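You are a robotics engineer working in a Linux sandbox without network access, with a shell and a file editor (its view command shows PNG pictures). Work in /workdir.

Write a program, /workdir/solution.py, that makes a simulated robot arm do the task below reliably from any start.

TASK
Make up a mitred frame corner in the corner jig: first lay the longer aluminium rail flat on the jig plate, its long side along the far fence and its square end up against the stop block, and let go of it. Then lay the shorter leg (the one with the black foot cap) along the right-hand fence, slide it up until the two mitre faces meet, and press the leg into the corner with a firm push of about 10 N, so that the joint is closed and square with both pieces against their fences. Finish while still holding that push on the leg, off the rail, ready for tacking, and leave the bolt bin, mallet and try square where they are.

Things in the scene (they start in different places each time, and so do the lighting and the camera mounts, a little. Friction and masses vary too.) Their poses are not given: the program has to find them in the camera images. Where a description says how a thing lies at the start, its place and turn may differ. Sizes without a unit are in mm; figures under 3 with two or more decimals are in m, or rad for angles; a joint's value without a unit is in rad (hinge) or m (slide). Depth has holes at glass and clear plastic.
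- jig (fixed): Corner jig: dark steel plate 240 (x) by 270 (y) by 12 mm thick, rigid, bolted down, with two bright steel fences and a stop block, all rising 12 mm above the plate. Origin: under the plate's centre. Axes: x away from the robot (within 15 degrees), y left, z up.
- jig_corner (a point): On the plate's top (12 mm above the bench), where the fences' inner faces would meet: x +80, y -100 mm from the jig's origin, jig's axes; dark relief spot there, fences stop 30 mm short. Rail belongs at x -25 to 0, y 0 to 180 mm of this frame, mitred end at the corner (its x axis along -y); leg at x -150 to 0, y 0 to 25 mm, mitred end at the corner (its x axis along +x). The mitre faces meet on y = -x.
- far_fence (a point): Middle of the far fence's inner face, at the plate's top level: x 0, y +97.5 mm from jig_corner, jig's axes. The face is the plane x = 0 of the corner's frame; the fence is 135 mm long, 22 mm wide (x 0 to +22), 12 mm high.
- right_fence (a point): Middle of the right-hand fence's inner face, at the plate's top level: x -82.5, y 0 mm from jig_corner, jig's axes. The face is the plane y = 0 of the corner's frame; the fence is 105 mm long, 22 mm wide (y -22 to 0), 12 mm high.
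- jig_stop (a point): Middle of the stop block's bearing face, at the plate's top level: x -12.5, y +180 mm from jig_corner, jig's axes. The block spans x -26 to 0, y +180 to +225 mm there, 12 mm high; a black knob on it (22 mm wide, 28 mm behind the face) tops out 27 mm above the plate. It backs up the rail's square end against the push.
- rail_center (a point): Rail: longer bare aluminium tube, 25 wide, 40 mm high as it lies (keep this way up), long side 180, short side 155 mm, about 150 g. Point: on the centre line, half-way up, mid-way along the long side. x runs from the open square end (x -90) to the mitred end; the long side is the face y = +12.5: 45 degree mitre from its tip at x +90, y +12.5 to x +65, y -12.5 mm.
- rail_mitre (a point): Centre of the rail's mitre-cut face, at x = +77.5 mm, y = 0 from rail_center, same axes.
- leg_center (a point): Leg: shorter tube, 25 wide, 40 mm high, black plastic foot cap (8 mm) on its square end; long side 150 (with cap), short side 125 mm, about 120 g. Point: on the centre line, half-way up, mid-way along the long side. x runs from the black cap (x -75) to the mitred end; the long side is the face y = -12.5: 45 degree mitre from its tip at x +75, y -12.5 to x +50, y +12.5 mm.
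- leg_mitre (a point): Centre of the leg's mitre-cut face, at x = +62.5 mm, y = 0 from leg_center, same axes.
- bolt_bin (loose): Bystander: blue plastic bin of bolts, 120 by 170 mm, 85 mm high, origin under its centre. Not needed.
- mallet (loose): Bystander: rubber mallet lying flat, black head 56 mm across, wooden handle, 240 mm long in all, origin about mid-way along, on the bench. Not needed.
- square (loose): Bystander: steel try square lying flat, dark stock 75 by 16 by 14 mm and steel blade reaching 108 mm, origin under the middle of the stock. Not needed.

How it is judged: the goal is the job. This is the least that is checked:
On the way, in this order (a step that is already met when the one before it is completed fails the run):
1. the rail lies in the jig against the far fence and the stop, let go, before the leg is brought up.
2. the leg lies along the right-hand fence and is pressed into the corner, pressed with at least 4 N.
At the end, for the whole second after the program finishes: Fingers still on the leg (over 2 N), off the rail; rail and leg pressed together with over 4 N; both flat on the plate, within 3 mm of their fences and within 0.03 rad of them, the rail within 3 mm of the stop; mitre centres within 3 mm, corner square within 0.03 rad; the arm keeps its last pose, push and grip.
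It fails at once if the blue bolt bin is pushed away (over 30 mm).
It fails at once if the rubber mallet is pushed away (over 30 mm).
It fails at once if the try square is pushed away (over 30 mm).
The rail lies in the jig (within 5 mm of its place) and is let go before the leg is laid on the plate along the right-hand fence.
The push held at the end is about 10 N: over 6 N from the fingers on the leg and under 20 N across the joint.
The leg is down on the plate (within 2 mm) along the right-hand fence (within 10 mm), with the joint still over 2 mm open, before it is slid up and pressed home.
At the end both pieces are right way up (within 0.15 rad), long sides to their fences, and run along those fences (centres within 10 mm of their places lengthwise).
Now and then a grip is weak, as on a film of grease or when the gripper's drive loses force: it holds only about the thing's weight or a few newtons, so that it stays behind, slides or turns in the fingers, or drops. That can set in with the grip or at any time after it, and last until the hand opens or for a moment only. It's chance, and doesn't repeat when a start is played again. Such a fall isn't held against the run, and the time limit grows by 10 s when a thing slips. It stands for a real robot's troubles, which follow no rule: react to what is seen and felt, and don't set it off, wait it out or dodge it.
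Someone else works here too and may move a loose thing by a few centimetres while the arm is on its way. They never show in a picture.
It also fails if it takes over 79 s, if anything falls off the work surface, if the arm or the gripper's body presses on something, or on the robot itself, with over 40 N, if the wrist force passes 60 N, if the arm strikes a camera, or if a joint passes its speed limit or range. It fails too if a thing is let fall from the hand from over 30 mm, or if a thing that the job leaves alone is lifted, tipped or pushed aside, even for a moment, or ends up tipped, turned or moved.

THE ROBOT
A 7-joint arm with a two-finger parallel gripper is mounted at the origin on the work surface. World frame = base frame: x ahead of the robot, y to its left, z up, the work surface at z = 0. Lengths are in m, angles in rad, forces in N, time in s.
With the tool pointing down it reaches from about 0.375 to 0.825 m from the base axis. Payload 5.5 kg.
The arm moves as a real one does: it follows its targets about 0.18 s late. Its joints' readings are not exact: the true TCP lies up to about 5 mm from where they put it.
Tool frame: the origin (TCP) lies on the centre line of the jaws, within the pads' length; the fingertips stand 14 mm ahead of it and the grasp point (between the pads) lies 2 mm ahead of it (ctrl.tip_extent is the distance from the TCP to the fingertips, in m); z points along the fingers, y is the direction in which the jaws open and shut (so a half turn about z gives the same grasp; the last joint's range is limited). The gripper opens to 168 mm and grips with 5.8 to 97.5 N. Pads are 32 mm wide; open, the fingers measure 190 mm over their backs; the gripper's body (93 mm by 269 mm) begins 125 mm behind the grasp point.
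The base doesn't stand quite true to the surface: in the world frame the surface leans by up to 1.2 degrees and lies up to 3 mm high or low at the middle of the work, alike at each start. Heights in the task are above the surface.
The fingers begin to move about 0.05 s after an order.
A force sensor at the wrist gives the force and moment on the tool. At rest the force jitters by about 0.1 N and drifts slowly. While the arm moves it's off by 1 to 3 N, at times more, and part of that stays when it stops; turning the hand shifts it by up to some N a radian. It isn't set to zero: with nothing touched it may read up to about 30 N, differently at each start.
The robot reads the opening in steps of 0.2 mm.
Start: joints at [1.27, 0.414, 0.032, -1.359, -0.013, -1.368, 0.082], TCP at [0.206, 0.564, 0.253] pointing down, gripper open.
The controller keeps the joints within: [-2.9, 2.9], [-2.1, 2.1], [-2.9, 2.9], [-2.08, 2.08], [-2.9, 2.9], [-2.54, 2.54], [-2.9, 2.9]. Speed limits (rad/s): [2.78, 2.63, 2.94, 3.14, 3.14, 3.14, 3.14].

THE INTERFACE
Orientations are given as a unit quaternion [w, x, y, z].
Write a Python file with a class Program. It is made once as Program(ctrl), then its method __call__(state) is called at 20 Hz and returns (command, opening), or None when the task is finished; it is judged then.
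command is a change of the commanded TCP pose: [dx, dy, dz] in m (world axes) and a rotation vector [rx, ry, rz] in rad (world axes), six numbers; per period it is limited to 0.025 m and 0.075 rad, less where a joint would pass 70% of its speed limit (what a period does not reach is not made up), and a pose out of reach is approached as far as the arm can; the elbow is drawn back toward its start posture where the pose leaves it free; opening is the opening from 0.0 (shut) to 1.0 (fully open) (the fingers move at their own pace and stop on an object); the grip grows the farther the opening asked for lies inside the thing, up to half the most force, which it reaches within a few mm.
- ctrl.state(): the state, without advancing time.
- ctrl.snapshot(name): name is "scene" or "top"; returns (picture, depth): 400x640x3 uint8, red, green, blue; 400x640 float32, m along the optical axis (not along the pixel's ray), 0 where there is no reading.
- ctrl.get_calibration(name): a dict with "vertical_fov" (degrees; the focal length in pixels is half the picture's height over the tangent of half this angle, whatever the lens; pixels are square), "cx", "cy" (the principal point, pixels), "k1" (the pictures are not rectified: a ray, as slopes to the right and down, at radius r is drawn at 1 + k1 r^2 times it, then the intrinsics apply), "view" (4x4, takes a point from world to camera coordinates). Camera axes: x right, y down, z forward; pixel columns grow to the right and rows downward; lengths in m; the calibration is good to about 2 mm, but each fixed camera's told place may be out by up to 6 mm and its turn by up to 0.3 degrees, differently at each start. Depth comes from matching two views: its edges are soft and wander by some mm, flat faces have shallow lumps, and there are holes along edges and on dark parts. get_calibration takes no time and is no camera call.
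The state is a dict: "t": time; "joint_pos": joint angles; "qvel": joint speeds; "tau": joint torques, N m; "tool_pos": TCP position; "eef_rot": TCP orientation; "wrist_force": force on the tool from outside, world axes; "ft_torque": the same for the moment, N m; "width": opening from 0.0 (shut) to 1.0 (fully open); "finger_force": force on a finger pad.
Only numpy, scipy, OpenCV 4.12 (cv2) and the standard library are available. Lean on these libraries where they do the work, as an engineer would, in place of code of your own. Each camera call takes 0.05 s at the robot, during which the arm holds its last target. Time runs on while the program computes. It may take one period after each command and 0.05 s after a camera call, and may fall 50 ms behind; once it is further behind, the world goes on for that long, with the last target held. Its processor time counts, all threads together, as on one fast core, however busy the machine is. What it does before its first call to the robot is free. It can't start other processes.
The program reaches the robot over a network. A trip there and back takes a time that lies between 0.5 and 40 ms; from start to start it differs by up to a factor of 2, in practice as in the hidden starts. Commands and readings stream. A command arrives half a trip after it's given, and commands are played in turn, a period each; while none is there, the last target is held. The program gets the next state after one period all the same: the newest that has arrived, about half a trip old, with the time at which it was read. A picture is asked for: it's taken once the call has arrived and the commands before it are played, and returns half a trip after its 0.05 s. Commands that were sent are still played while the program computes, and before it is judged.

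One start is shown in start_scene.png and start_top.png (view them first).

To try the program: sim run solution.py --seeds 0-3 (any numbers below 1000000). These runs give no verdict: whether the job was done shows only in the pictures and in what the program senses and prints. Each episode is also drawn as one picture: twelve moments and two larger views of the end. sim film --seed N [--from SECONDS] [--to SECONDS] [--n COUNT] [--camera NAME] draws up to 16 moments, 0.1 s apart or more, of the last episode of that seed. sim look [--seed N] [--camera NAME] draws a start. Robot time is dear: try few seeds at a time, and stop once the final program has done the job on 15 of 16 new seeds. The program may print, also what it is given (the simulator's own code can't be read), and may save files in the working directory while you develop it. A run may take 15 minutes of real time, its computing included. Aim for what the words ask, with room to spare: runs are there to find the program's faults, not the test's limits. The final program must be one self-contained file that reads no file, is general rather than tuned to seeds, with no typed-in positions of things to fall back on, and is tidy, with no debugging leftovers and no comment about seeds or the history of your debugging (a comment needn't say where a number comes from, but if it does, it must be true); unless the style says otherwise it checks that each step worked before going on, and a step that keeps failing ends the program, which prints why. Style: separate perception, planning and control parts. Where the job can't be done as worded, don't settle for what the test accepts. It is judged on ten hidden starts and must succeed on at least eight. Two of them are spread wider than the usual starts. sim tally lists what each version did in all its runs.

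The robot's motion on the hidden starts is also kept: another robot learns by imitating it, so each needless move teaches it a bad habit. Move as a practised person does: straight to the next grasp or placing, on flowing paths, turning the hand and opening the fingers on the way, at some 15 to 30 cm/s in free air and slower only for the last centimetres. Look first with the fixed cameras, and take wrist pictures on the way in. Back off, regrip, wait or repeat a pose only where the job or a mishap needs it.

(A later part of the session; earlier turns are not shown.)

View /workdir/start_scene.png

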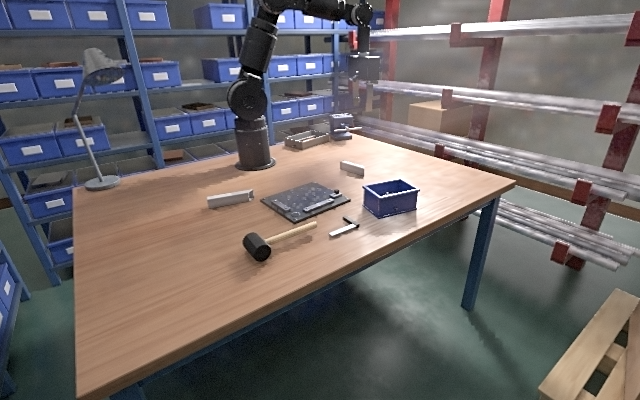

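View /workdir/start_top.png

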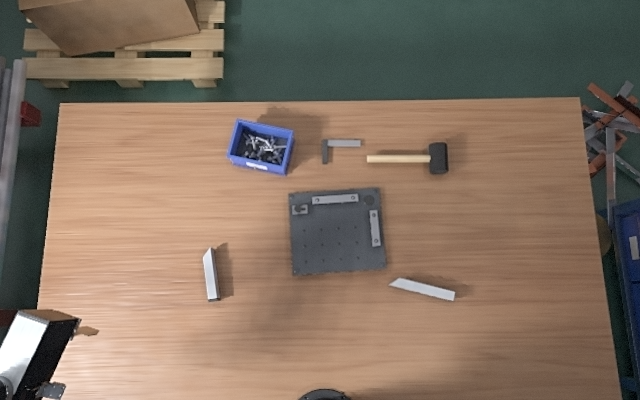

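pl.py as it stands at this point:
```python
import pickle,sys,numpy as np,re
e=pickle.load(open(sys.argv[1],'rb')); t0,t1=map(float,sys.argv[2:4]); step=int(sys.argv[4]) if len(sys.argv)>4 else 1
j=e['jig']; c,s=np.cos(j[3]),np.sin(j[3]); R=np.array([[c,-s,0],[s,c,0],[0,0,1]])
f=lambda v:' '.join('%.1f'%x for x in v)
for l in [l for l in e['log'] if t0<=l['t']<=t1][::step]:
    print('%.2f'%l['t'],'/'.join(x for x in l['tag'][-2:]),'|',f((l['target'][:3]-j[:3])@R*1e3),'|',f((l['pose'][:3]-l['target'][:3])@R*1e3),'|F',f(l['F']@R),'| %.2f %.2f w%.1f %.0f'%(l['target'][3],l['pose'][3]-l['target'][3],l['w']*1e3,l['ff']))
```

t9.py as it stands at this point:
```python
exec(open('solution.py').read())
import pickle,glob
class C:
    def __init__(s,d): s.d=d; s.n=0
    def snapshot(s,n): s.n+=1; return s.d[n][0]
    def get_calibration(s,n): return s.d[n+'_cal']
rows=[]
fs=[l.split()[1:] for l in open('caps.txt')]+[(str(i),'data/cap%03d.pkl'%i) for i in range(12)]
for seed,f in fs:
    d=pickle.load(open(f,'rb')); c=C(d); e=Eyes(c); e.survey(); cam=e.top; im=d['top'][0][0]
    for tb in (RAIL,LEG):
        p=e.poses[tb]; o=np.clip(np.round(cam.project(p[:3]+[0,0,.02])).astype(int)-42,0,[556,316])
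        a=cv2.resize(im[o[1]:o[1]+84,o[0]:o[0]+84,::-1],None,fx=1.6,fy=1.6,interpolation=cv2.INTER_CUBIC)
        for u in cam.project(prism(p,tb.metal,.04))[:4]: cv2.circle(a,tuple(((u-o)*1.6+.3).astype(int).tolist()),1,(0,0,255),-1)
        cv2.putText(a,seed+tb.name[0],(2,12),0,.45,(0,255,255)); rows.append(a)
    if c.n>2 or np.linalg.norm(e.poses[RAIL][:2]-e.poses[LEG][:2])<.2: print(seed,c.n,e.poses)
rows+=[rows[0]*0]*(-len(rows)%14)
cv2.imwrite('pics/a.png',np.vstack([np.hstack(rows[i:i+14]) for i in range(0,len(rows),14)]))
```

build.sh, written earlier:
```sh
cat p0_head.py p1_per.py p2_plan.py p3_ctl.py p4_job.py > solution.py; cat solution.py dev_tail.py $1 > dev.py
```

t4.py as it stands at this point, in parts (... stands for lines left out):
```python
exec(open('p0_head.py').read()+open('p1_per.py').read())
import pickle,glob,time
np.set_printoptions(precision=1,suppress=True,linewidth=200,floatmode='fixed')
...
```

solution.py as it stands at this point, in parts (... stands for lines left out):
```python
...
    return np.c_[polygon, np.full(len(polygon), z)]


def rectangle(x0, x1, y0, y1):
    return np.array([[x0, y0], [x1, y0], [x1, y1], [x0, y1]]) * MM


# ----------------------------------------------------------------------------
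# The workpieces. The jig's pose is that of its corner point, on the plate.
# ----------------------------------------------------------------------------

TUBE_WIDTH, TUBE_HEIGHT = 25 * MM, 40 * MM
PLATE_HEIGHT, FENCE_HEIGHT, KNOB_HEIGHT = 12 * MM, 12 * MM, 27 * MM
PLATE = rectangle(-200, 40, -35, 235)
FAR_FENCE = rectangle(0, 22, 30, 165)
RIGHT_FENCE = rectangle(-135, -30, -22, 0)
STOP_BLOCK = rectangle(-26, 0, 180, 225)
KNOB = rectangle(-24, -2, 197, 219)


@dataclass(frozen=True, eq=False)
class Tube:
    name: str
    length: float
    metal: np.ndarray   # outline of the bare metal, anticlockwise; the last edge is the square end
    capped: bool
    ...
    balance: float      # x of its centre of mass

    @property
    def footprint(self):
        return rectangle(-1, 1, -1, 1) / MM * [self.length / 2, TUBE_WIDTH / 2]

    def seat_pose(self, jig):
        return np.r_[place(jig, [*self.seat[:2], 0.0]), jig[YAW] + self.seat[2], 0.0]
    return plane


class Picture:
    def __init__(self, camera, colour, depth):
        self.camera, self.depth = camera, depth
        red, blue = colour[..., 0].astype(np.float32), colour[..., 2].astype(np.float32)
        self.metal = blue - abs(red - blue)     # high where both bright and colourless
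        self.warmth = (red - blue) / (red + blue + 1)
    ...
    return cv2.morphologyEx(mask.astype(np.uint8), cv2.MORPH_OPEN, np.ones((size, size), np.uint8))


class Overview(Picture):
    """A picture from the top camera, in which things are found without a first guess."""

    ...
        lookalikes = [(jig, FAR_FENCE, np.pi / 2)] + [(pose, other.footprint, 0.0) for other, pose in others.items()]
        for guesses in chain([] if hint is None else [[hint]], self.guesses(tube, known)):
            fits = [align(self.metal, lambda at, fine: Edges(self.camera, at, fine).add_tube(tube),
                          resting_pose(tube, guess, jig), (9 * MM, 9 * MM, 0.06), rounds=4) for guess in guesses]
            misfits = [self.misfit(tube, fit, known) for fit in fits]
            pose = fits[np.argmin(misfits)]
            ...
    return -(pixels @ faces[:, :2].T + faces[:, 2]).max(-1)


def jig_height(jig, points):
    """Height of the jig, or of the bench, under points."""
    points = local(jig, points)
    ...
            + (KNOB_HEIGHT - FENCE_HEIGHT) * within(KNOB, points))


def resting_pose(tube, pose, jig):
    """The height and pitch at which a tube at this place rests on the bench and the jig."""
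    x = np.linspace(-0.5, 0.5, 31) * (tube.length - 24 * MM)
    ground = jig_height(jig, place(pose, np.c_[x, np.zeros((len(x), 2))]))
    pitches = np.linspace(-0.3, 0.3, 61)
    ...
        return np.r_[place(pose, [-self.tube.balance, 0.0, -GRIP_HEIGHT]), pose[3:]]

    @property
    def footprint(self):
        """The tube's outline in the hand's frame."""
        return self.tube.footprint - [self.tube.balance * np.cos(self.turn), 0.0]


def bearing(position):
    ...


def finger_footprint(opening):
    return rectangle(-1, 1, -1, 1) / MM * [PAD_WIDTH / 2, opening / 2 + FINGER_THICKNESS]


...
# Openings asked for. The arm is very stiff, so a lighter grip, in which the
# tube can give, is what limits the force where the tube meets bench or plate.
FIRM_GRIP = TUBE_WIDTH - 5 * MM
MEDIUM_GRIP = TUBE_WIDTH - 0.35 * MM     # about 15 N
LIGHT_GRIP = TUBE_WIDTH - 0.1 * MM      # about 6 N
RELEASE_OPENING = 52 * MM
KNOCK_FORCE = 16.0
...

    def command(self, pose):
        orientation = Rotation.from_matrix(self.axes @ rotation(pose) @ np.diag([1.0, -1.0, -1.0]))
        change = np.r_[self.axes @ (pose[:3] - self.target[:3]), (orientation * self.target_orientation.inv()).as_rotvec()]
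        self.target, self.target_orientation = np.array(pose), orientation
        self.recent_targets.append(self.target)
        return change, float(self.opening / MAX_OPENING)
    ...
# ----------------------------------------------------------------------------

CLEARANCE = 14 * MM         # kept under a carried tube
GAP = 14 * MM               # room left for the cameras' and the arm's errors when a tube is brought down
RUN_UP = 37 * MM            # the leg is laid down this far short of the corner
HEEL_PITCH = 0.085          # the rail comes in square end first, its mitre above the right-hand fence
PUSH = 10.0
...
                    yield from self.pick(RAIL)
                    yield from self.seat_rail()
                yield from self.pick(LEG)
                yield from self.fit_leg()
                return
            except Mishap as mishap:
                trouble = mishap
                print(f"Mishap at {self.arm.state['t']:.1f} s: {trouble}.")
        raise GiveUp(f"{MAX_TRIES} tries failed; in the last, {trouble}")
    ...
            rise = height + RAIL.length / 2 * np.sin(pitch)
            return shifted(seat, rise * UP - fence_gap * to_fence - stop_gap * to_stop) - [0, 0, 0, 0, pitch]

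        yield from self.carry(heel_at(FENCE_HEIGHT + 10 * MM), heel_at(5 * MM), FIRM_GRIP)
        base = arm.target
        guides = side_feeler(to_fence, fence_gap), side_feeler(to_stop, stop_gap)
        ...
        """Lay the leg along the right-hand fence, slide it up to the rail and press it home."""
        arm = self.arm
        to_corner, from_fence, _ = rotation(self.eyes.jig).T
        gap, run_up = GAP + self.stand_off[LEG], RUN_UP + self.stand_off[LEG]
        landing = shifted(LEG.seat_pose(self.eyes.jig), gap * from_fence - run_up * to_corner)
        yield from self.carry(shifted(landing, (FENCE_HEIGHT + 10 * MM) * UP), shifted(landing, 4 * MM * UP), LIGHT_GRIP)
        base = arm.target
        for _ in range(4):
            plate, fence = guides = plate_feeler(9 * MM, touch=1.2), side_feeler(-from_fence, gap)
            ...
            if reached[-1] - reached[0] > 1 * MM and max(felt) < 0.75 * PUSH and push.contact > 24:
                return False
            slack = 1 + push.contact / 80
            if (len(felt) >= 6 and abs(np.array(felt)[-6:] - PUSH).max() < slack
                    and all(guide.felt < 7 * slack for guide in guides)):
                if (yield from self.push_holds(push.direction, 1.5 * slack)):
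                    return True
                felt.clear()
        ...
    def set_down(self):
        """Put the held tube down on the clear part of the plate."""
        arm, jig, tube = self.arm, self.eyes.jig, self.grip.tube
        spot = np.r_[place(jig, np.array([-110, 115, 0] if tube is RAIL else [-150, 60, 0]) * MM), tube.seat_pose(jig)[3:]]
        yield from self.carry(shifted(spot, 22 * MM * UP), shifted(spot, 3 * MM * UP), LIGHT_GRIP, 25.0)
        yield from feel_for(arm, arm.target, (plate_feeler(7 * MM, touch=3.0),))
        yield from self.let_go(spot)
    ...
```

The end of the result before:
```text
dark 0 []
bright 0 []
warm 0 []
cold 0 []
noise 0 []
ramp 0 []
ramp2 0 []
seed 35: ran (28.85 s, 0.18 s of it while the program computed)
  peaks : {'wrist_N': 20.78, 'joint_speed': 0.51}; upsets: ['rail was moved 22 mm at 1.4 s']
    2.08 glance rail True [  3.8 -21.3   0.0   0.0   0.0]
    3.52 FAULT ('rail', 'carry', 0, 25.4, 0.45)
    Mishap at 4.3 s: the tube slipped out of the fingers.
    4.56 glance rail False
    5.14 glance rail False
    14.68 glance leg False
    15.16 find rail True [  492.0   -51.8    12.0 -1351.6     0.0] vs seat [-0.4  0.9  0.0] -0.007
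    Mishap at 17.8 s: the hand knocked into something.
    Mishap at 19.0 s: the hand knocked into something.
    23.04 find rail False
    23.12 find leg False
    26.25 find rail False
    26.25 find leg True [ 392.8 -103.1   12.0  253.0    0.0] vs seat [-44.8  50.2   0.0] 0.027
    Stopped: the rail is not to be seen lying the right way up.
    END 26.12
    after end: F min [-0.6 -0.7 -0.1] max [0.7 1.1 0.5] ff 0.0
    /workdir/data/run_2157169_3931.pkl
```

```bash
cd /workdir; python3 pl.py data/run_2157169_3931.pkl 16.9 20.3 1; python3 - <<'E'
import pickle,cv2,numpy as np
e=pickle.load(open('data/run_2157169_3931.pkl','rb'))
t=[p for p in e['pics'] if p[0]=='top']
cv2.imwrite('pics/a.png',cv2.resize(np.hstack([t[-2][2][130:360,180:480],t[-1][2][130:360,180:480]])[...,::-1],None,fx=3,fy=3,interpolation=cv2.INTER_CUBIC))
E
```

View /workdir/pics/a.png

```text
16.91 carry:979/follow:782 | -119.0 8.8 64.8 | -6.2 -62.5 2.1 |F 0.4 -0.2 -0.8 | 0.25 0.10 w25.1 48
16.96 carry:979/follow:782 | -118.1 16.8 64.6 | -5.6 -57.2 2.4 |F -0.2 0.3 0.1 | 0.24 0.09 w25.1 48
17.01 carry:979/follow:782 | -117.5 22.2 63.7 | -4.7 -49.4 3.3 |F 0.7 0.5 -0.7 | 0.23 0.08 w25.1 48
17.06 carry:979/follow:782 | -117.2 25.1 62.3 | -3.5 -39.6 4.8 |F 0.5 1.2 -0.5 | 0.23 0.06 w25.1 48
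17.11 carry:981/follow:782 | -117.0 26.2 60.5 | -2.3 -29.2 6.7 |F -0.2 1.3 0.0 | 0.23 0.05 w25.1 48
17.16 carry:981/follow:782 | -117.0 26.5 58.7 | -1.0 -19.5 8.4 |F -0.6 1.5 -0.1 | 0.23 0.04 w25.1 48
17.21 carry:981/follow:782 | -117.0 26.5 57.1 | 0.1 -11.6 9.7 |F -1.8 -1.0 0.4 | 0.23 0.03 w25.1 48
17.26 carry:981/follow:782 | -117.0 26.5 55.6 | 0.8 -6.3 10.5 |F -2.1 -2.3 1.1 | 0.23 0.02 w25.4 24
17.31 carry:981/follow:782 | -117.0 26.5 53.9 | 1.4 -3.4 11.2 |F -4.0 -6.4 4.4 | 0.23 0.01 w25.4 28
17.36 follow:778/recoil:792 | -117.3 24.1 56.6 | 2.0 0.1 7.7 |F -5.9 -8.8 6.8 | 0.23 0.00 w25.6 28
17.41 follow:778/recoil:792 | -117.6 21.7 59.3 | 2.2 2.8 3.9 |F -7.4 -9.4 9.0 | 0.23 -0.00 w25.6 27
17.46 follow:778/recoil:792 | -117.8 19.2 61.9 | 2.1 5.3 -0.1 |F -7.1 -7.5 8.2 | 0.24 -0.01 w25.6 29
17.51 follow:778/recoil:792 | -118.1 16.8 64.6 | 1.8 7.8 -4.0 |F -5.6 -6.8 6.0 | 0.24 -0.01 w25.6 28
17.56 recoil:793/hold:767 | -118.1 16.8 64.6 | 1.0 7.7 -4.7 |F -3.7 -6.1 3.9 | 0.24 -0.01 w25.6 28
17.61 recoil:793/hold:767 | -118.1 16.8 64.6 | 0.9 7.1 -4.6 |F -4.5 -4.3 3.0 | 0.24 -0.01 w25.6 25
17.66 recoil:793/hold:767 | -118.1 16.8 64.6 | 0.8 6.2 -3.7 |F -1.1 -1.3 0.0 | 0.24 -0.00 w25.4 22
17.71 recoil:793/hold:767 | -118.1 16.8 64.6 | 0.9 5.0 -2.5 |F -0.0 0.4 -0.8 | 0.24 -0.00 w25.4 21
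17.76 recoil:793/hold:767 | -118.1 16.8 64.6 | 1.3 3.6 -1.3 |F 0.2 0.0 -0.1 | 0.24 0.00 w25.4 21
17.81 carry:977/follow:782 | -118.2 17.0 64.6 | 1.5 2.2 -0.5 |F 0.3 -0.4 -0.2 | 0.24 0.00 w25.4 22
17.86 carry:977/follow:782 | -118.5 17.8 64.6 | 1.5 0.7 -0.1 |F 0.3 -0.1 -0.1 | 0.24 0.00 w25.4 21
17.91 carry:977/follow:782 | -119.2 19.5 64.6 | 1.7 -1.5 0.1 |F -0.6 -0.0 -0.3 | 0.24 0.00 w25.4 22
17.96 carry:977/follow:782 | -120.2 22.3 64.3 | 2.5 -4.5 0.4 |F -0.1 0.1 -0.2 | 0.24 0.01 w25.4 22
18.01 carry:977/follow:782 | -121.6 25.7 63.5 | 3.5 -8.0 1.3 |F -0.1 0.2 -0.6 | 0.23 0.01 w25.4 21
18.06 carry:979/follow:782 | -122.9 29.0 62.1 | 4.4 -11.7 2.8 |F -0.4 -0.3 -0.7 | 0.23 0.01 w25.4 22
18.11 carry:981/follow:782 | -123.9 31.8 60.4 | 5.4 -14.4 4.8 |F -0.0 -0.4 -0.4 | 0.23 0.01 w25.4 21
18.16 carry:981/follow:782 | -124.6 33.6 58.7 | 5.7 -15.2 6.9 |F 0.8 -2.0 0.6 | 0.23 0.01 w25.1 48
18.21 carry:981/follow:782 | -124.9 34.3 57.1 | 4.5 -13.3 8.2 |F -1.0 -1.6 0.4 | 0.23 0.00 w25.1 48
18.26 carry:981/follow:782 | -125.0 34.5 55.6 | 3.0 -10.1 8.8 |F -0.9 -1.7 0.6 | 0.23 0.00 w25.4 26
18.31 carry:981/follow:782 | -125.0 34.5 53.9 | 1.7 -6.8 9.1 |F -1.4 -1.6 0.7 | 0.23 0.00 w25.4 26
18.36 carry:981/follow:782 | -125.0 34.5 52.0 | 0.8 -4.1 9.8 |F -2.5 -2.7 1.2 | 0.23 0.00 w25.6 28
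18.41 carry:981/follow:782 | -125.0 34.5 50.0 | 0.6 -2.4 10.9 |F -4.1 -6.1 3.5 | 0.23 0.00 w25.6 32
18.46 carry:981/follow:782 | -125.0 34.5 48.0 | 0.5 -1.7 12.0 |F -6.4 -8.3 6.0 | 0.23 -0.00 w25.6 34
18.51 follow:778/recoil:792 | -124.7 33.8 51.1 | 0.2 -0.8 7.8 |F -8.8 -9.8 8.6 | 0.23 -0.00 w25.6 35
18.56 follow:778/recoil:792 | -124.5 33.1 54.2 | -0.4 -0.0 3.1 |F -10.7 -9.7 10.1 | 0.23 -0.00 w25.6 34
18.61 follow:778/recoil:792 | -124.2 32.5 57.3 | -1.1 0.7 -1.8 |F -11.7 -10.4 10.4 | 0.23 -0.01 w25.6 36
18.66 follow:778/recoil:792 | -123.9 31.8 60.4 | -1.9 1.4 -6.5 |F -9.5 -10.3 7.5 | 0.23 -0.01 w25.6 35
18.71 recoil:793/hold:767 | -123.9 31.8 60.4 | -2.6 1.4 -7.1 |F -8.7 -8.6 4.6 | 0.23 -0.01 w25.6 33
18.76 recoil:793/hold:767 | -123.9 31.8 60.4 | -2.8 1.2 -7.0 |F -6.0 -7.3 2.3 | 0.23 -0.01 w25.6 32
18.81 recoil:793/hold:767 | -123.9 31.8 60.4 | -3.0 1.1 -6.1 |F -3.9 -6.6 0.4 | 0.23 -0.01 w25.6 30
18.86 recoil:793/hold:767 | -123.9 31.8 60.4 | -2.7 1.1 -4.5 |F -4.2 -4.8 1.2 | 0.23 -0.01 w25.6 28
18.91 recoil:793/hold:767 | -123.9 31.8 60.4 | -2.0 0.9 -2.9 |F -3.3 -3.6 1.5 | 0.23 -0.00 w25.6 27
18.96 carry:977/follow:782 | -124.1 32.0 60.4 | -1.2 0.5 -1.8 |F -1.7 -2.7 1.7 | 0.23 -0.00 w25.6 26
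19.01 carry:977/follow:782 | -125.1 32.8 60.4 | -0.0 -0.4 -1.2 |F -1.4 -2.0 1.3 | 0.23 -0.00 w25.6 26
19.06 carry:977/follow:782 | -127.3 34.9 60.4 | 2.3 -2.4 -0.9 |F -0.8 -1.8 0.7 | 0.23 -0.00 w25.6 26
19.11 carry:977/follow:782 | -131.3 38.4 60.4 | 6.1 -5.9 -0.8 |F -1.1 -1.7 0.5 | 0.23 -0.00 w25.6 26
19.16 carry:977/follow:782 | -136.6 43.3 60.3 | 11.4 -10.6 -0.5 |F -0.5 -1.9 0.7 | 0.23 -0.00 w25.6 26
19.21 carry:979/follow:782 | -142.4 48.5 60.0 | 17.2 -15.7 0.0 |F -0.7 -2.0 -0.0 | 0.23 -0.00 w25.6 26
19.26 carry:979/follow:782 | -147.7 53.3 59.5 | 22.5 -19.8 1.3 |F 0.7 -2.1 1.0 | 0.23 0.00 w25.6 26
19.31 carry:981/follow:782 | -151.6 56.9 58.8 | 24.7 -21.3 2.5 |F 2.6 -5.5 0.9 | 0.23 -0.00 w25.4 48
19.36 carry:981/follow:782 | -153.9 59.0 58.0 | 23.0 -19.1 3.5 |F 2.0 2.6 -1.6 | 0.23 0.00 w25.1 48
19.41 carry:981/follow:782 | -154.8 59.8 56.9 | 19.0 -14.9 4.4 |F 1.4 2.8 -1.8 | 0.23 0.00 w25.1 48
19.46 carry:981/follow:782 | -155.0 60.0 55.5 | 14.3 -10.6 6.2 |F 0.8 1.8 -0.8 | 0.23 -0.00 w25.4 23
19.51 carry:981/follow:782 | -155.0 60.0 53.7 | 9.8 -6.9 8.3 |F 0.1 2.2 -0.5 | 0.23 -0.00 w25.4 21
19.56 carry:981/follow:782 | -155.0 60.0 51.7 | 6.3 -4.2 10.3 |F -0.2 1.7 -0.2 | 0.23 -0.00 w25.4 21
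19.61 carry:981/follow:782 | -155.0 60.0 49.6 | 4.1 -2.1 11.8 |F -0.0 1.6 0.0 | 0.23 0.00 w25.4 21
19.66 carry:981/follow:782 | -155.0 60.0 47.4 | 3.1 -0.5 12.7 |F 0.2 1.7 -0.3 | 0.23 0.00 w25.4 21
19.71 carry:981/follow:782 | -155.0 60.0 45.3 | 3.1 0.7 13.2 |F 0.9 1.9 -0.2 | 0.23 0.00 w25.4 21
19.76 carry:981/follow:782 | -155.0 60.0 43.3 | 3.3 1.4 13.0 |F 1.0 1.3 -0.0 | 0.23 0.00 w25.4 21
19.81 carry:981/follow:782 | -155.0 60.0 41.5 | 3.1 1.5 12.3 |F 1.3 1.3 -0.3 | 0.23 0.00 w25.4 21
19.86 carry:981/follow:782 | -155.0 60.0 40.2 | 2.4 1.3 11.1 |F 1.1 1.3 -0.4 | 0.23 0.00 w25.4 21
19.91 carry:981/follow:782 | -155.0 60.0 39.4 | 1.5 0.8 9.3 |F 0.3 1.0 -0.4 | 0.23 0.00 w25.4 21
19.96 carry:981/follow:782 | -155.0 60.0 39.1 | 0.7 0.2 7.3 |F 0.4 0.2 -0.5 | 0.23 -0.00 w25.4 21
20.01 carry:981/follow:782 | -155.0 60.0 39.0 | 0.0 -0.2 5.2 |F 0.7 0.4 -0.8 | 0.23 -0.00 w25.4 21
20.06 set_down:1119/feel_for:892 | -155.0 60.0 38.6 | -0.4 -0.4 3.8 |F -0.2 -0.0 -0.4 | 0.23 -0.00 w25.4 21
20.11 set_down:1119/feel_for:892 | -155.0 60.0 38.3 | -0.6 -0.4 2.8 |F -0.4 -0.3 -0.3 | 0.23 -0.00 w25.4 21
20.16 set_down:1119/feel_for:892 | -155.0 60.0 37.9 | -0.6 -0.2 2.2 |F -0.4 -0.2 0.1 | 0.23 -0.00 w25.4 21
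20.21 set_down:1119/feel_for:892 | -155.0 60.0 37.6 | -0.4 -0.0 2.1 |F -0.3 -0.5 0.1 | 0.23 -0.00 w25.4 21
20.26 set_down:1119/feel_for:892 | -155.0 60.0 37.2 | -0.0 0.1 2.2 |F -0.2 -0.4 0.3 | 0.23 -0.00 w25.4 21
```

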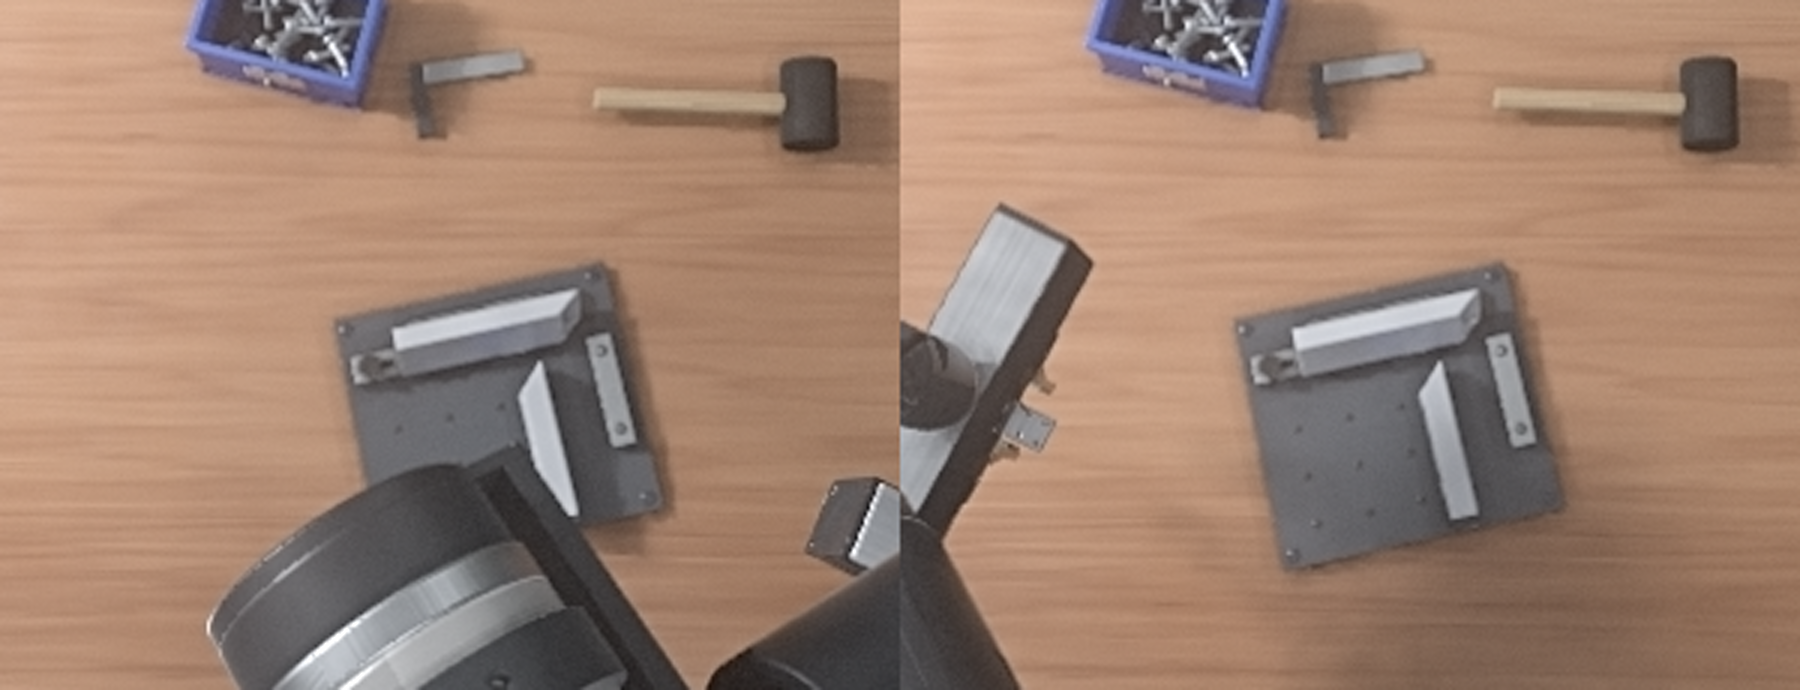

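```bash
cd /workdir; python3 - <<'E'
p=open('p4_job.py').read()
p=p.replace("RUN_UP = 37 * MM ","RUN_UP = 43 * MM ").replace("RUN_UP + self.stand_off[LEG]","RUN_UP + 2 * self.stand_off[LEG]")
p=p.replace('''                yield from self.fit_leg()
                return
''','''                yield from self.fit_leg()
                print(f"Done: holding a push of {-self.arm.force @ rotation(self.eyes.jig)[:, X]:.1f} N on the leg.")
                return
''')
p=p.replace('''        yield from self.carry(shifted(landing, (FENCE_HEIGHT + 10 * MM) * UP), shifted(landing, 4 * MM * UP), LIGHT_GRIP)
''','''        yield from self.carry(shifted(landing, ABOVE_FENCE * UP), shifted(landing, 4 * MM * UP), LIGHT_GRIP)
''').replace("heel_at(FENCE_HEIGHT + 10 * MM)","heel_at(ABOVE_FENCE)").replace("shifted(spot, 22 * MM * UP)","shifted(spot, ABOVE_FENCE * UP)")
p=p.replace('''GAP = 14 * MM ''','''ABOVE_FENCE = FENCE_HEIGHT + 10 * MM
GAP = 14 * MM ''')
p=p.replace('''        spot = np.r_[place(jig, np.array([-110, 115, 0] if tube is RAIL else [-150, 60, 0]) * MM), tube.seat_pose(jig)[3:]]
''','''        spot = tube.seat_pose(jig)
        spot[:3] = place(jig, np.array([-110, 115, 0] if tube is RAIL else [-150, 60, 0]) * MM)
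''')
p=p.replace('''            if (len(felt) >= 6 and abs(np.array(felt)[-6:] - PUSH).max() < slack
                    and all(guide.felt < 7 * slack for guide in guides)):
''','''            on_target = len(felt) >= 6 and abs(np.array(felt)[-6:] - PUSH).max() < slack
            if on_target and all(guide.felt < 7 * slack for guide in guides):
''')
open('p4_job.py','w').write(p)
p=open('p2_plan.py').read()
p=p.replace('''        """The tube's outline in the hand's frame."""
        return self.tube.footprint - [self.tube.balance * np.cos(self.turn), 0.0]
''','''        """The tube's outline in the hand's frame, lengthened for the error of the grip along it."""
        outline = self.tube.footprint
        return outline + np.sign(outline) * [5 * MM, 0.0] - [self.tube.balance * np.cos(self.turn), 0.0]
''')
open('p2_plan.py','w').write(p)
p=open('p3_ctl.py').read()
p=p.replace('''        change = np.r_[self.axes @ (pose[:3] - self.target[:3]), (orientation * self.target_orientation.inv()).as_rotvec()]
''','''        turn = orientation * self.target_orientation.inv()
        change = np.r_[self.axes @ (pose[:3] - self.target[:3]), turn.as_rotvec()]
''').replace('''TUBE_WIDTH - 0.35 * MM     # about 15 N
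LIGHT_GRIP = TUBE_WIDTH - 0.1 * MM      #''','''TUBE_WIDTH - 0.35 * MM    # about 15 N
LIGHT_GRIP = TUBE_WIDTH - 0.1 * MM      #''')
open('p3_ctl.py','w').write(p)
p=open('p0_head.py').read()
p=p.replace('''    @property
    def footprint(self):
        return rectangle(-1, 1, -1, 1) / MM * [self.length / 2, TUBE_WIDTH / 2]''','''    @property
    def footprint(self):
        return centred_rectangle(self.length, TUBE_WIDTH)''')
p=p.replace('''def rectangle(x0, x1, y0, y1):
    return np.array([[x0, y0], [x1, y0], [x1, y1], [x0, y1]]) * MM
''','''def rectangle(x0, x1, y0, y1):
    return np.array([[x0, y0], [x1, y0], [x1, y1], [x0, y1]])


def centred_rectangle(length, width):
    return rectangle(-length, length, -width, width) / 2


def prism(pose, polygon, height):
    """The corners of an upright prism, those of its top first."""
    return place(pose, np.vstack([at_height(polygon, height), at_height(polygon, 0.0)]))


def within(box, points, margin=0.0):
    points = np.asarray(points)[..., :2]
    return ((points > box.min(0) - margin) & (points < box.max(0) + margin)).all(-1)


def grid(*ranges):
    return np.array(list(product(*ranges)), float)
''')
import re
p=re.sub(r'^(\w+ = rectangle\(.*\))$',r'\1 * MM',p,flags=re.M)
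q=open('p1_per.py').read()
def cut(q,name):
    a=q.index('def %s('%name); b=q.index('\n\n\n',a)+3
    return q[:a]+q[b:],q[a:b]
for n in ('prism','within','grid'): q,_=cut(q,n)
for n in ('jig_height','resting_pose'):
    q,t=cut(q,n); p+=t
q,t=cut(q,'inset'); q=q.replace('class Overview(',t+'class Overview(')
q,t=cut(q,'sample'); q=q.replace('class Picture:',t+'class Picture:')
q=q.replace('class Picture:\n','class Picture:\n    """A camera\'s colour and depth, with the colour reduced to what tells metal from wood."""\n\n')
open('p0_head.py','w').write(p); open('p1_per.py','w').write(q)
p=open('p2_plan.py').read()
p=p.replace("return rectangle(-1, 1, -1, 1) / MM * [PAD_WIDTH / 2, opening / 2 + FINGER_THICKNESS]","return centred_rectangle(PAD_WIDTH, opening + 2 * FINGER_THICKNESS)")
open('p2_plan.py','w').write(p)
E
sh build.sh; awk 'length>120{print FILENAME":"FNR": "length}' solution.py; python3 -m pyflakes solution.py; python3 t9.py; sed -n 1,520p solution.py
```

```text
"""Make up a mitred frame corner in the corner jig.

The fixed cameras locate the jig and the tubes to several millimetres; the
fences, the stop and the mitre are then found by touch.

All poses are in the bench frame (the base frame, leaned onto the bench) and
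are five numbers: x, y, z, yaw, pitch. A tube's pose is that of the middle of
its underside; positive pitch lowers its mitred end.

Parts: the workpieces, perception, planning, control, the job.
"""
from collections import deque
from dataclasses import dataclass
from itertools import chain, product

import cv2
import numpy as np
from scipy.spatial import ConvexHull
from scipy.spatial.transform import Rotation

cv2.setNumThreads(1)

MM = 1e-3
PERIOD = 0.05
X, Y, Z, YAW, PITCH = range(5)


class Mishap(Exception):
    """A step did not work; it may be tried again."""


class Knock(Mishap):
    """The hand or the tube met something sooner than it should have."""


class GiveUp(Exception):
    """The job cannot be carried on."""


def wrap(angle):
    return (angle + np.pi) % (2 * np.pi) - np.pi


def rotation(pose):
    cy, sy, cp, sp = np.cos(pose[YAW]), np.sin(pose[YAW]), np.cos(pose[PITCH]), np.sin(pose[PITCH])
    return np.array([[cy * cp, -sy, cy * sp], [sy * cp, cy, sy * sp], [-sp, 0.0, cp]])


def place(pose, points):
    """Points given in a thing's own frame, in the bench frame."""
    return np.asarray(points) @ rotation(pose).T + pose[:3]


def local(pose, points):
    """Points given in the bench frame, in a thing's own frame."""
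    return (np.asarray(points) - pose[:3]) @ rotation(pose)


def at_height(polygon, z):
    return np.c_[polygon, np.full(len(polygon), z)]


def rectangle(x0, x1, y0, y1):
    return np.array([[x0, y0], [x1, y0], [x1, y1], [x0, y1]])


def centred_rectangle(length, width):
    return rectangle(-length, length, -width, width) / 2


def prism(pose, polygon, height):
    """The corners of an upright prism, those of its top first."""
    return place(pose, np.vstack([at_height(polygon, height), at_height(polygon, 0.0)]))


def within(box, points, margin=0.0):
    points = np.asarray(points)[..., :2]
    return ((points > box.min(0) - margin) & (points < box.max(0) + margin)).all(-1)


def grid(*ranges):
    return np.array(list(product(*ranges)), float)


# ----------------------------------------------------------------------------
# The workpieces. The jig's pose is that of its corner point, on the plate.
# ----------------------------------------------------------------------------

TUBE_WIDTH, TUBE_HEIGHT = 25 * MM, 40 * MM
PLATE_HEIGHT, FENCE_HEIGHT, KNOB_HEIGHT = 12 * MM, 12 * MM, 27 * MM
PLATE = rectangle(-200, 40, -35, 235) * MM
FAR_FENCE = rectangle(0, 22, 30, 165) * MM
RIGHT_FENCE = rectangle(-135, -30, -22, 0) * MM
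STOP_BLOCK = rectangle(-26, 0, 180, 225) * MM
KNOB = rectangle(-24, -2, 197, 219) * MM


@dataclass(frozen=True, eq=False)
class Tube:
    name: str
    length: float
    metal: np.ndarray   # outline of the bare metal, anticlockwise; the last edge is the square end
    capped: bool
    seat: tuple         # x, y, yaw of its place in the jig
    balance: float      # x of its centre of mass

    @property
    def footprint(self):
        return centred_rectangle(self.length, TUBE_WIDTH)

    def seat_pose(self, jig):
        return np.r_[place(jig, [*self.seat[:2], 0.0]), jig[YAW] + self.seat[2], 0.0]


RAIL = Tube("rail", 180 * MM, np.array([[-90, -12.5], [65, -12.5], [90, 12.5], [-90, 12.5]]) * MM,
            False, (-12.5 * MM, 90 * MM, -np.pi / 2), -6 * MM)
LEG = Tube("leg", 150 * MM, np.array([[-67, -12.5], [75, -12.5], [50, 12.5], [-67, 12.5]]) * MM,
           True, (-75 * MM, 12.5 * MM, 0.0), -5 * MM)


def jig_height(jig, points):
    """Height of the jig, or of the bench, under points."""
    points = local(jig, points)
    raised = within(FAR_FENCE, points) | within(RIGHT_FENCE, points) | within(STOP_BLOCK, points)
    return (PLATE_HEIGHT * within(PLATE, points) + FENCE_HEIGHT * raised
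            + (KNOB_HEIGHT - FENCE_HEIGHT) * within(KNOB, points))


def resting_pose(tube, pose, jig):
    """The height and pitch at which a tube at this place rests on the bench and the jig."""
    x = np.linspace(-0.5, 0.5, 31) * (tube.length - 24 * MM)
    ground = jig_height(jig, place(pose, np.c_[x, np.zeros((len(x), 2))]))
    pitches = np.linspace(-0.3, 0.3, 61)
    heights = (ground + pitches[:, None] * x).max(1)
    best = (heights - pitches * tube.balance).argmin()
    return np.array([pose[X], pose[Y], heights[best], pose[YAW], pitches[best]])


# ----------------------------------------------------------------------------
# Perception
# ----------------------------------------------------------------------------

WORK_MIDDLE = 0.55      # x at which the bench is taken to lie at height zero
PLANAR, STILL = np.eye(5)[[X, Y, YAW]], np.zeros((1, 3))


class Camera:
    """A pinhole camera with radial distortion."""

    def __init__(self, calibration, shape=(400, 640)):
        self.focal = shape[0] / 2 / np.tan(np.radians(calibration["vertical_fov"]) / 2)
        self.centre = np.array([calibration["cx"], calibration["cy"]])
        self.k1 = float(calibration["k1"])
        view = np.asarray(calibration["view"], float)
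        self.axes = view[:3, :3]
        self.position = -self.axes.T @ view[:3, 3]
        pixels = np.dstack(np.meshgrid(np.arange(shape[1]), np.arange(shape[0])))
        drawn = rays = ((pixels - self.centre) / self.focal).astype(np.float32)
        for _ in range(3):
            rays = drawn / (1 + self.k1 * (rays[..., :1] ** 2 + rays[..., 1:] ** 2))
        self.rays = np.dstack([rays, np.ones(shape, np.float32)])

    def refer_to(self, axes, origin):
        """Express the camera's pose in another frame."""
        self.axes = self.axes @ axes
        self.position = (self.position - origin) @ axes

    def depth_of(self, points):
        return (points - self.position) @ self.axes[2]

    def project(self, points):
        seen = (points - self.position) @ self.axes.T
        rays = seen[..., :2] / seen[..., 2:]
        return self.centre + self.focal * rays * (1 + self.k1 * (rays ** 2).sum(-1, keepdims=True))

    def cloud(self, depth, step):
        return (self.rays[::step, ::step] * depth[::step, ::step, None]) @ self.axes + self.position

    def on_level(self, rows, columns, z):
        """Where the pixels' rays meet the level plane at height z."""
        rays = self.rays[rows, columns] @ self.axes
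        return (self.position + rays * (z - self.position[2]) / rays[..., 2:])[..., :2]


def fit_bench(points):
    """The bench's slopes along x and y and its height at the middle of the work."""
    x, y, z = points.reshape(-1, 3).T
    near = (abs(x - WORK_MIDDLE) < 0.35) & (abs(y) < 0.55) & (abs(z) < 0.035)
    terms, z = np.c_[x[near] - WORK_MIDDLE, y[near], np.ones(near.sum())], z[near]
    flat = np.ones(len(z), bool)
    for _ in range(5):
        plane = np.linalg.lstsq(terms[flat], z[flat], rcond=None)[0]
        error = z - terms @ plane
        flat = abs(error) < 2.2 * error[flat].std()
    return plane


def sample(image, pixels, interpolation=cv2.INTER_LINEAR):
    return cv2.remap(image, pixels.astype(np.float32, copy=False), None, interpolation,
                     borderMode=cv2.BORDER_REPLICATE)


class Picture:
    """A camera's colour and depth, with the colour reduced to what tells metal from wood."""

    def __init__(self, camera, colour, depth):
        self.camera, self.depth = camera, depth
        red, blue = colour[..., 0].astype(np.float32), colour[..., 2].astype(np.float32)
        self.metal = blue - abs(red - blue)     # high where both bright and colourless
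        self.warmth = (red - blue) / (red + blue + 1)

    def heights(self, step):
        """Points seen, their heights taken from the bench as this picture has it."""
        points = self.camera.cloud(self.depth, step)
        slope_x, slope_y, level = fit_bench(points[::2, ::2])
        points[..., 2] -= slope_x * (points[..., 0] - WORK_MIDDLE) + slope_y * points[..., 1] + level
        points[self.depth[::step, ::step] == 0] = np.nan
        return points

    def hides(self, points):
        """Which points have something well in front of them."""
        depth = sample(self.depth, self.camera.project(points)[None], cv2.INTER_NEAREST)[0]
        return (depth > 0) & (depth < self.camera.depth_of(points) - 0.06)


def moved_pixels(camera, pose, points, axes, moves):
    """Where a thing's points are drawn after each small move of its pose along the axes."""
    pixels = camera.project(place(pose, points))
    rates = np.array([camera.project(place(pose + 1e-4 * axis, points)) - pixels for axis in axes]) / 1e-4
    return (pixels + np.tensordot(moves, rates, 1)).astype(np.float32)


class Edges:
    """Probes across a model's visible edges: pairs of pixels, one to either side."""

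    def __init__(self, camera, pose, fine=False):
        self.camera, self.pose = camera, pose
        self.gap, self.full_contrast = (0.7, 130) if fine else (1.1, 60)
        self.points, self.inner, self.outer, self.at_end = [], [], [], []

    def pixels(self, points):
        return self.camera.project(place(self.pose, points))

    def add(self, start, stop, at_end=False, skip=0.0):
        """An edge with the thing on its left; the outer probes skip a face `skip` pixels wide."""
        a, b = self.pixels(np.array([start, stop]))
        length = np.linalg.norm(b - a)
        if length < 1.5:
            return
        count = int(np.clip(length / 1.5, 3, 20))
        share = ((np.arange(count) + 0.5) / count)[:, None]
        outward = np.array([a[1] - b[1], b[0] - a[0]]) / length
        self.points.append(start + share * (stop - start))
        self.inner.append(np.tile(-self.gap * outward, (count, 1)))
        self.outer.append(np.tile((self.gap + skip) * outward, (count, 1)))
        self.at_end.append(np.full(count, at_end))

    def add_face(self, polygon, z):
        corners = at_height(polygon, z)
        for start, stop in zip(corners, np.roll(corners, -1, 0)):
            self.add(start, stop)
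        return self

    def add_tube(self, tube):
        """The top face's outline, and that of each side which shows as more than a sliver."""
        top, bottom = at_height(tube.metal, TUBE_HEIGHT), at_height(tube.metal, 0.0)
        upper, lower = self.pixels(top), self.pixels(bottom)
        along = np.roll(upper, -1, 0) - upper
        drop = lower - upper
        width = (along[:, 0] * drop[:, 1] - along[:, 1] * drop[:, 0]) / np.linalg.norm(along, axis=1)
        shows = width > 0
        shows[3] &= not tube.capped
        for i in range(4):
            j, at_end = (i + 1) % 4, i % 2 == 1
            sliver = shows[i] and width[i] < 3.5
            self.add(top[i], top[j], at_end, width[i] if sliver else 0.0)
            if shows[i] and not sliver:
                self.add(bottom[i], bottom[j], at_end)
            if shows[i] and not shows[i - 1]:
                self.add(top[i], bottom[i], True)
            if shows[i] and not shows[j]:
                self.add(bottom[j], top[j], True)
        return self

    def contrast(self, image, axes=PLANAR, moves=STILL):
        """Each probe's contrast, -1 to 1, for each small move along the axes."""
        moved = moved_pixels(self.camera, self.pose, np.vstack(self.points), axes, moves)
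        inner, outer = (sample(image, moved + np.vstack(side).astype(np.float32))
                        for side in (self.inner, self.outer))
        return np.tanh((inner - outer) / self.full_contrast)


def align(image, edges_at, pose, reach, rounds):
    """Move a model, within `reach` in x, y and yaw, until its edges lie on the image's."""
    moves = grid(*[np.linspace(-1, 1, 7)] * 3) * reach
    for k in range(rounds):
        edges = edges_at(pose, k > 0)
        score = edges.contrast(image, PLANAR, moves) @ np.where(np.concatenate(edges.at_end), 2.0, 1.0)
        pose, moves = pose + moves[score.argmax()] @ PLANAR, 0.45 * moves
    return pose


def tube_match(picture, tube, pose):
    """Mean contrast along the unhidden sides and ends of a tube at this pose, and the share unhidden."""
    edges = Edges(picture.camera, pose).add_tube(tube)
    contrast, at_end = edges.contrast(picture.metal)[0], np.concatenate(edges.at_end)
    seen = ~picture.hides(place(pose, np.vstack(edges.points)))
    sides, ends = (contrast[part].sum() / max(part.sum(), 1) for part in (seen & ~at_end, seen & at_end))
    return sides, ends, seen.mean()


def blobs(mask, camera, z, min_pixels, max_pixels):
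    """Centre, length, width and heading of each patch of a mask, taken to lie at height z."""
    count, labels, stats, _ = cv2.connectedComponentsWithStats(mask.astype(np.uint8))
    for label in range(1, count):
        left, top, width, height, area = stats[label]
        if min_pixels < area < max_pixels:
            rows, columns = np.nonzero(labels[top:top + height, left:left + width] == label)
            points = camera.on_level(rows + top, columns + left, z) / MM
            centre, size, angle = cv2.minAreaRect(points.astype(np.float32))
            yield (np.array(centre) * MM, max(size) * MM, min(size) * MM,
                   np.radians(angle + 90 * (size[1] > size[0])))


def opened(mask, size):
    return cv2.morphologyEx(mask.astype(np.uint8), cv2.MORPH_OPEN, np.ones((size, size), np.uint8))


def inset(corners, pixels):
    """How far each pixel lies inside the convex hull of some corners."""
    faces = ConvexHull(corners).equations
    return -(pixels @ faces[:, :2].T + faces[:, 2]).max(-1)


class Overview(Picture):
    """A picture from the top camera, in which things are found without a first guess."""

    def __init__(self, camera, colour, depth):
        super().__init__(camera, colour, depth)
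        self.points = self.heights(2)
        height = self.points[..., 2]
        bench = abs(height) < 4 * MM
        self.wood_warmth = np.median(self.warmth[::2, ::2][bench])
        self.wood_blue = np.median(colour[::2, ::2, 2][bench])
        self.low = cv2.resize((~(abs(height - 0.025) > 0.055)).astype(np.uint8), depth.shape[::-1]) > 0
        warmth = cv2.GaussianBlur(self.warmth, (0, 0), 0.8)
        self.greyness = (1 - warmth / self.wood_warmth) * (warmth > -0.22)      # 0 on wood and on blue plastic

    def find_jig(self):
        def fences(pose, fine=False):
            edges = Edges(self.camera, pose, fine)
            return edges.add_face(FAR_FENCE, FENCE_HEIGHT).add_face(RIGHT_FENCE, FENCE_HEIGHT)

        best, best_match = None, 0.3
        for greyness in (0.55, 0.75):
            grey = cv2.medianBlur(((self.greyness > greyness) & self.low).astype(np.uint8), 5)
            for centre, length, width, heading in blobs(opened(grey, 25), self.camera, PLATE_HEIGHT, 3000, 14000):
                if width < 0.2 or length > 0.33:
                    continue
                pose = np.r_[centre, PLATE_HEIGHT, wrap(4 * heading) / 4, 0.0]
                pose[:3] = place(pose, [*-PLATE.mean(0), 0.0])
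                pose = align(self.metal, fences, pose, (12 * MM, 12 * MM, 0.06), rounds=6)
                match = fences(pose).contrast(self.metal).mean()
                if match > best_match:
                    best, best_match = pose, match
            if best is not None:
                break
        return best

    def covered(self, bodies):
        """A mask of the pixels taken up by convex bodies, each given by its corners."""
        mask = np.zeros(self.metal.shape, np.uint8)
        for corners in bodies:
            cv2.fillConvexPoly(mask, cv2.convexHull(np.round(self.camera.project(corners)).astype(np.int32)), 1)
        return cv2.dilate(mask, np.ones((3, 3), np.uint8))

    def misfit(self, tube, pose, known):
        """Pixels that contradict a pose: dull ones on the top face, unexplained bright ones around it."""
        corners = self.camera.project(prism(pose, tube.metal, TUBE_HEIGHT))
        pixels = np.dstack(np.meshgrid(*map(np.arange, np.floor(corners.min(0)) - 6, corners.max(0) + 7)))
        metal = sample(self.metal, pixels)
        top, depth_inside = inset(corners[:4], pixels) > 0.7, inset(corners, pixels)
        around = (depth_inside < -0.7) & (depth_inside > -5) & (sample(known, pixels) == 0)
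        bright, dull = np.median(metal[top]), np.median(metal[around])
        if bright < 1.25 * self.wood_blue or bright < dull + 25:
            return np.inf
        level = (metal - dull) / (bright - dull)
        return (level[top] < 0.65).sum() + (level[around] > 0.65).sum()

    def guesses(self, tube, known):
        """For each bright, colourless patch of a tube's size, the two ways the tube may lie on it."""
        for brightness, left_out in product((1.5, 1.25, 1.75, 1.05), (known, 0)):
            bright = (self.greyness > 0.5) & (self.metal > brightness * self.wood_blue) & self.low & (left_out == 0)
            for centre, length, width, heading in blobs(opened(bright, 3), self.camera, TUBE_HEIGHT, 200, 1200):
                if -30 * MM < length - np.ptp(tube.metal[:, 0]) < 22 * MM and 16 * MM < width < 45 * MM:
                    yield [np.r_[centre, 0.0, wrap(heading + turn), 0.0] for turn in (0.0, np.pi)]

    def find_tube(self, tube, jig, others, hint=None):
        """The pose of a tube lying the right way up, or None."""
        known = self.covered([prism(jig, part, FENCE_HEIGHT) for part in (FAR_FENCE, RIGHT_FENCE, STOP_BLOCK)]
                             + [prism(pose, other.metal, TUBE_HEIGHT) for other, pose in others.items()])
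        lookalikes = [(jig, FAR_FENCE, np.pi / 2)] + [(pose, other.footprint, 0.0) for other, pose in others.items()]
        for guesses in chain([] if hint is None else [[hint]], self.guesses(tube, known)):
            fits = [align(self.metal, lambda at, fine: Edges(self.camera, at, fine).add_tube(tube),
                          resting_pose(tube, guess, jig), (9 * MM, 9 * MM, 0.06), rounds=4) for guess in guesses]
            misfits = [self.misfit(tube, fit, known) for fit in fits]
            pose = fits[np.argmin(misfits)]
            taken = any(within(outline, local(at, pose[:3]), 2 * MM) and abs(np.cos(pose[YAW] - at[YAW] - along)) > 0.98
                        for at, outline, along in lookalikes)
            if not taken and min(misfits) < 10 and min(tube_match(self, tube, pose)[:2]) > 0.4:
                return pose
        return None


class Appearance:
    """How a lying tube and its rim look in a picture, by which it is found in later ones."""

    def __init__(self, picture, tube, pose):
        self.camera = picture.camera
        x, y = tube.footprint.max(0) + 3 * MM
        points = np.mgrid[-x:x:60j, -y:y:12j, 0:TUBE_HEIGHT + 1.5 * MM:16j].reshape(3, -1).T
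        points = points[self.camera.depth_of(place(pose, points)).argsort()]
        pixels = np.round(self.camera.project(place(pose, points)))
        points = points[np.unique(pixels @ [1, 1e4], return_index=True)[1]]     # the nearest in each pixel
        hidden = picture.hides(place(pose, points))
        self.points = points[~hidden] if hidden.mean() < 0.7 else points
        self.pattern = self.patterns(picture, pose)[0]

    def patterns(self, picture, pose, axes=PLANAR, moves=STILL):
        values = sample(picture.metal, moved_pixels(self.camera, pose, self.points, axes, moves))
        values -= values.mean(1, keepdims=True)
        return values / (np.linalg.norm(values, axis=1, keepdims=True) + 1e-6)

    def match(self, picture, pose):
        return self.patterns(picture, pose)[0] @ self.pattern

    def search(self, picture, pose):
        """The best fit within several centimetres of a pose."""
        sight = pose[:2] - self.camera.position[:2]
        x, y = sight / np.linalg.norm(sight) * MM
        axes = np.array([[9 * x, 9 * y, 0, 0, 0], [-6 * y, 6 * x, 0, 0, 0], [0, 0, 0, 0.15, 0]])
        coarse, fine = grid(range(-8, 9), range(-11, 12), range(-2, 3)), grid(*[range(-2, 3)] * 3)
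        for moves in (coarse, fine / 2, fine / 4, fine / 8, fine / 16):
            pose = pose + moves[(self.patterns(picture, pose, axes, moves) @ self.pattern).argmax()] @ axes
        return pose


class Eyes:
    """Both cameras, and what they have shown of the bench, the jig and the tubes."""

    def __init__(self, ctrl):
        self.ctrl = ctrl
        self.top, self.scene = (Camera(ctrl.get_calibration(name)) for name in ("top", "scene"))
        self.bench_axes, self.bench_origin = np.eye(3), np.zeros(3)
        self.jig, self.clutter = None, None
        self.poses = {}         # where each tube that is not in the hand lies
        self.appearances = {}   # how each looked from the side

    def survey(self):
        """Measure the bench's lean and find everything, with the arm still out of the way."""
        top, scene = self.ctrl.snapshot("top"), self.ctrl.snapshot("scene")
        slope_x, slope_y, _ = np.mean([fit_bench(self.top.cloud(top[1], 4)),
                                       fit_bench(self.scene.cloud(scene[1], 4))], 0)
        self.bench_axes = Rotation.from_rotvec([slope_y, -slope_x, 0.0]).as_matrix()
        self.bench_origin = np.array([0.0, 0.0, -slope_x * WORK_MIDDLE])
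        for camera in (self.top, self.scene):
            camera.refer_to(self.bench_axes, self.bench_origin)

        view = Overview(self.top, *top)
        for retries_left in (3, 2, 1, 0):
            self.jig = view.find_jig() if self.jig is None else self.jig
            if self.jig is not None and all([tube in self.poses or self.find(view, tube) for tube in (RAIL, LEG)]):
                break
            if not retries_left:
                raise GiveUp("the jig and both tubes could not all be found")
            view = self.overview()
        self.clutter = self.other_things(view)
        self.memorise(Picture(self.scene, *scene))

    def overview(self):
        return Overview(self.top, *self.ctrl.snapshot("top"))

    def side_view(self):
        return Picture(self.scene, *self.ctrl.snapshot("scene"))

    def find(self, view, tube):
        others = {other: pose for other, pose in self.poses.items() if other is not tube}
        pose = view.find_tube(tube, self.jig, others, self.poses.get(tube))
        if pose is not None:
            self.poses[tube] = pose
        return pose is not None

    def other_things(self, view):
        """Points on whatever stands on the bench besides the jig and the tubes."""
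        points = view.points.copy()
        points[..., 2] = cv2.medianBlur(np.nan_to_num(points[..., 2]).astype(np.float32), 3)
        points = points[(points[..., 2] > 15 * MM) & (points[..., 2] < 0.11) & np.isfinite(points[..., 0])]
        known = within(PLATE, local(self.jig, points), 8 * MM) & (points[:, 2] < 0.055)
        for tube, pose in self.poses.items():
            known |= within(tube.footprint, local(pose, points), 14 * MM)
        return points[~known]

    def memorise(self, picture):
        """Shift the scene camera to agree with the top camera on the tubes, and note how they look."""
        axes = np.c_[self.scene.axes[:2], np.zeros((2, 2))]
        moves = grid(*[range(-20, 21, 2)] * 2) * MM
        score = sum(Edges(self.scene, pose).add_tube(tube).contrast(picture.metal, axes, moves).mean(1)
                    for tube, pose in self.poses.items())
        self.scene.position = self.scene.position - moves[score.argmax()] @ axes[:, :3]
        self.appearances = {tube: Appearance(picture, tube, pose) for tube, pose in self.poses.items()}

    def glance(self, tube):
        """Check a lying tube from the side. Returns whether it has moved, or None if it is not seen."""
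        picture, appearance, pose = self.side_view(), self.appearances[tube], self.poses[tube]
        fit = appearance.search(picture, pose)
        match = appearance.match(picture, fit)
        if match < 0.85:
            return None
        if abs(fit[YAW] - pose[YAW]) < 0.06:
            fit[YAW] = pose[YAW]
```

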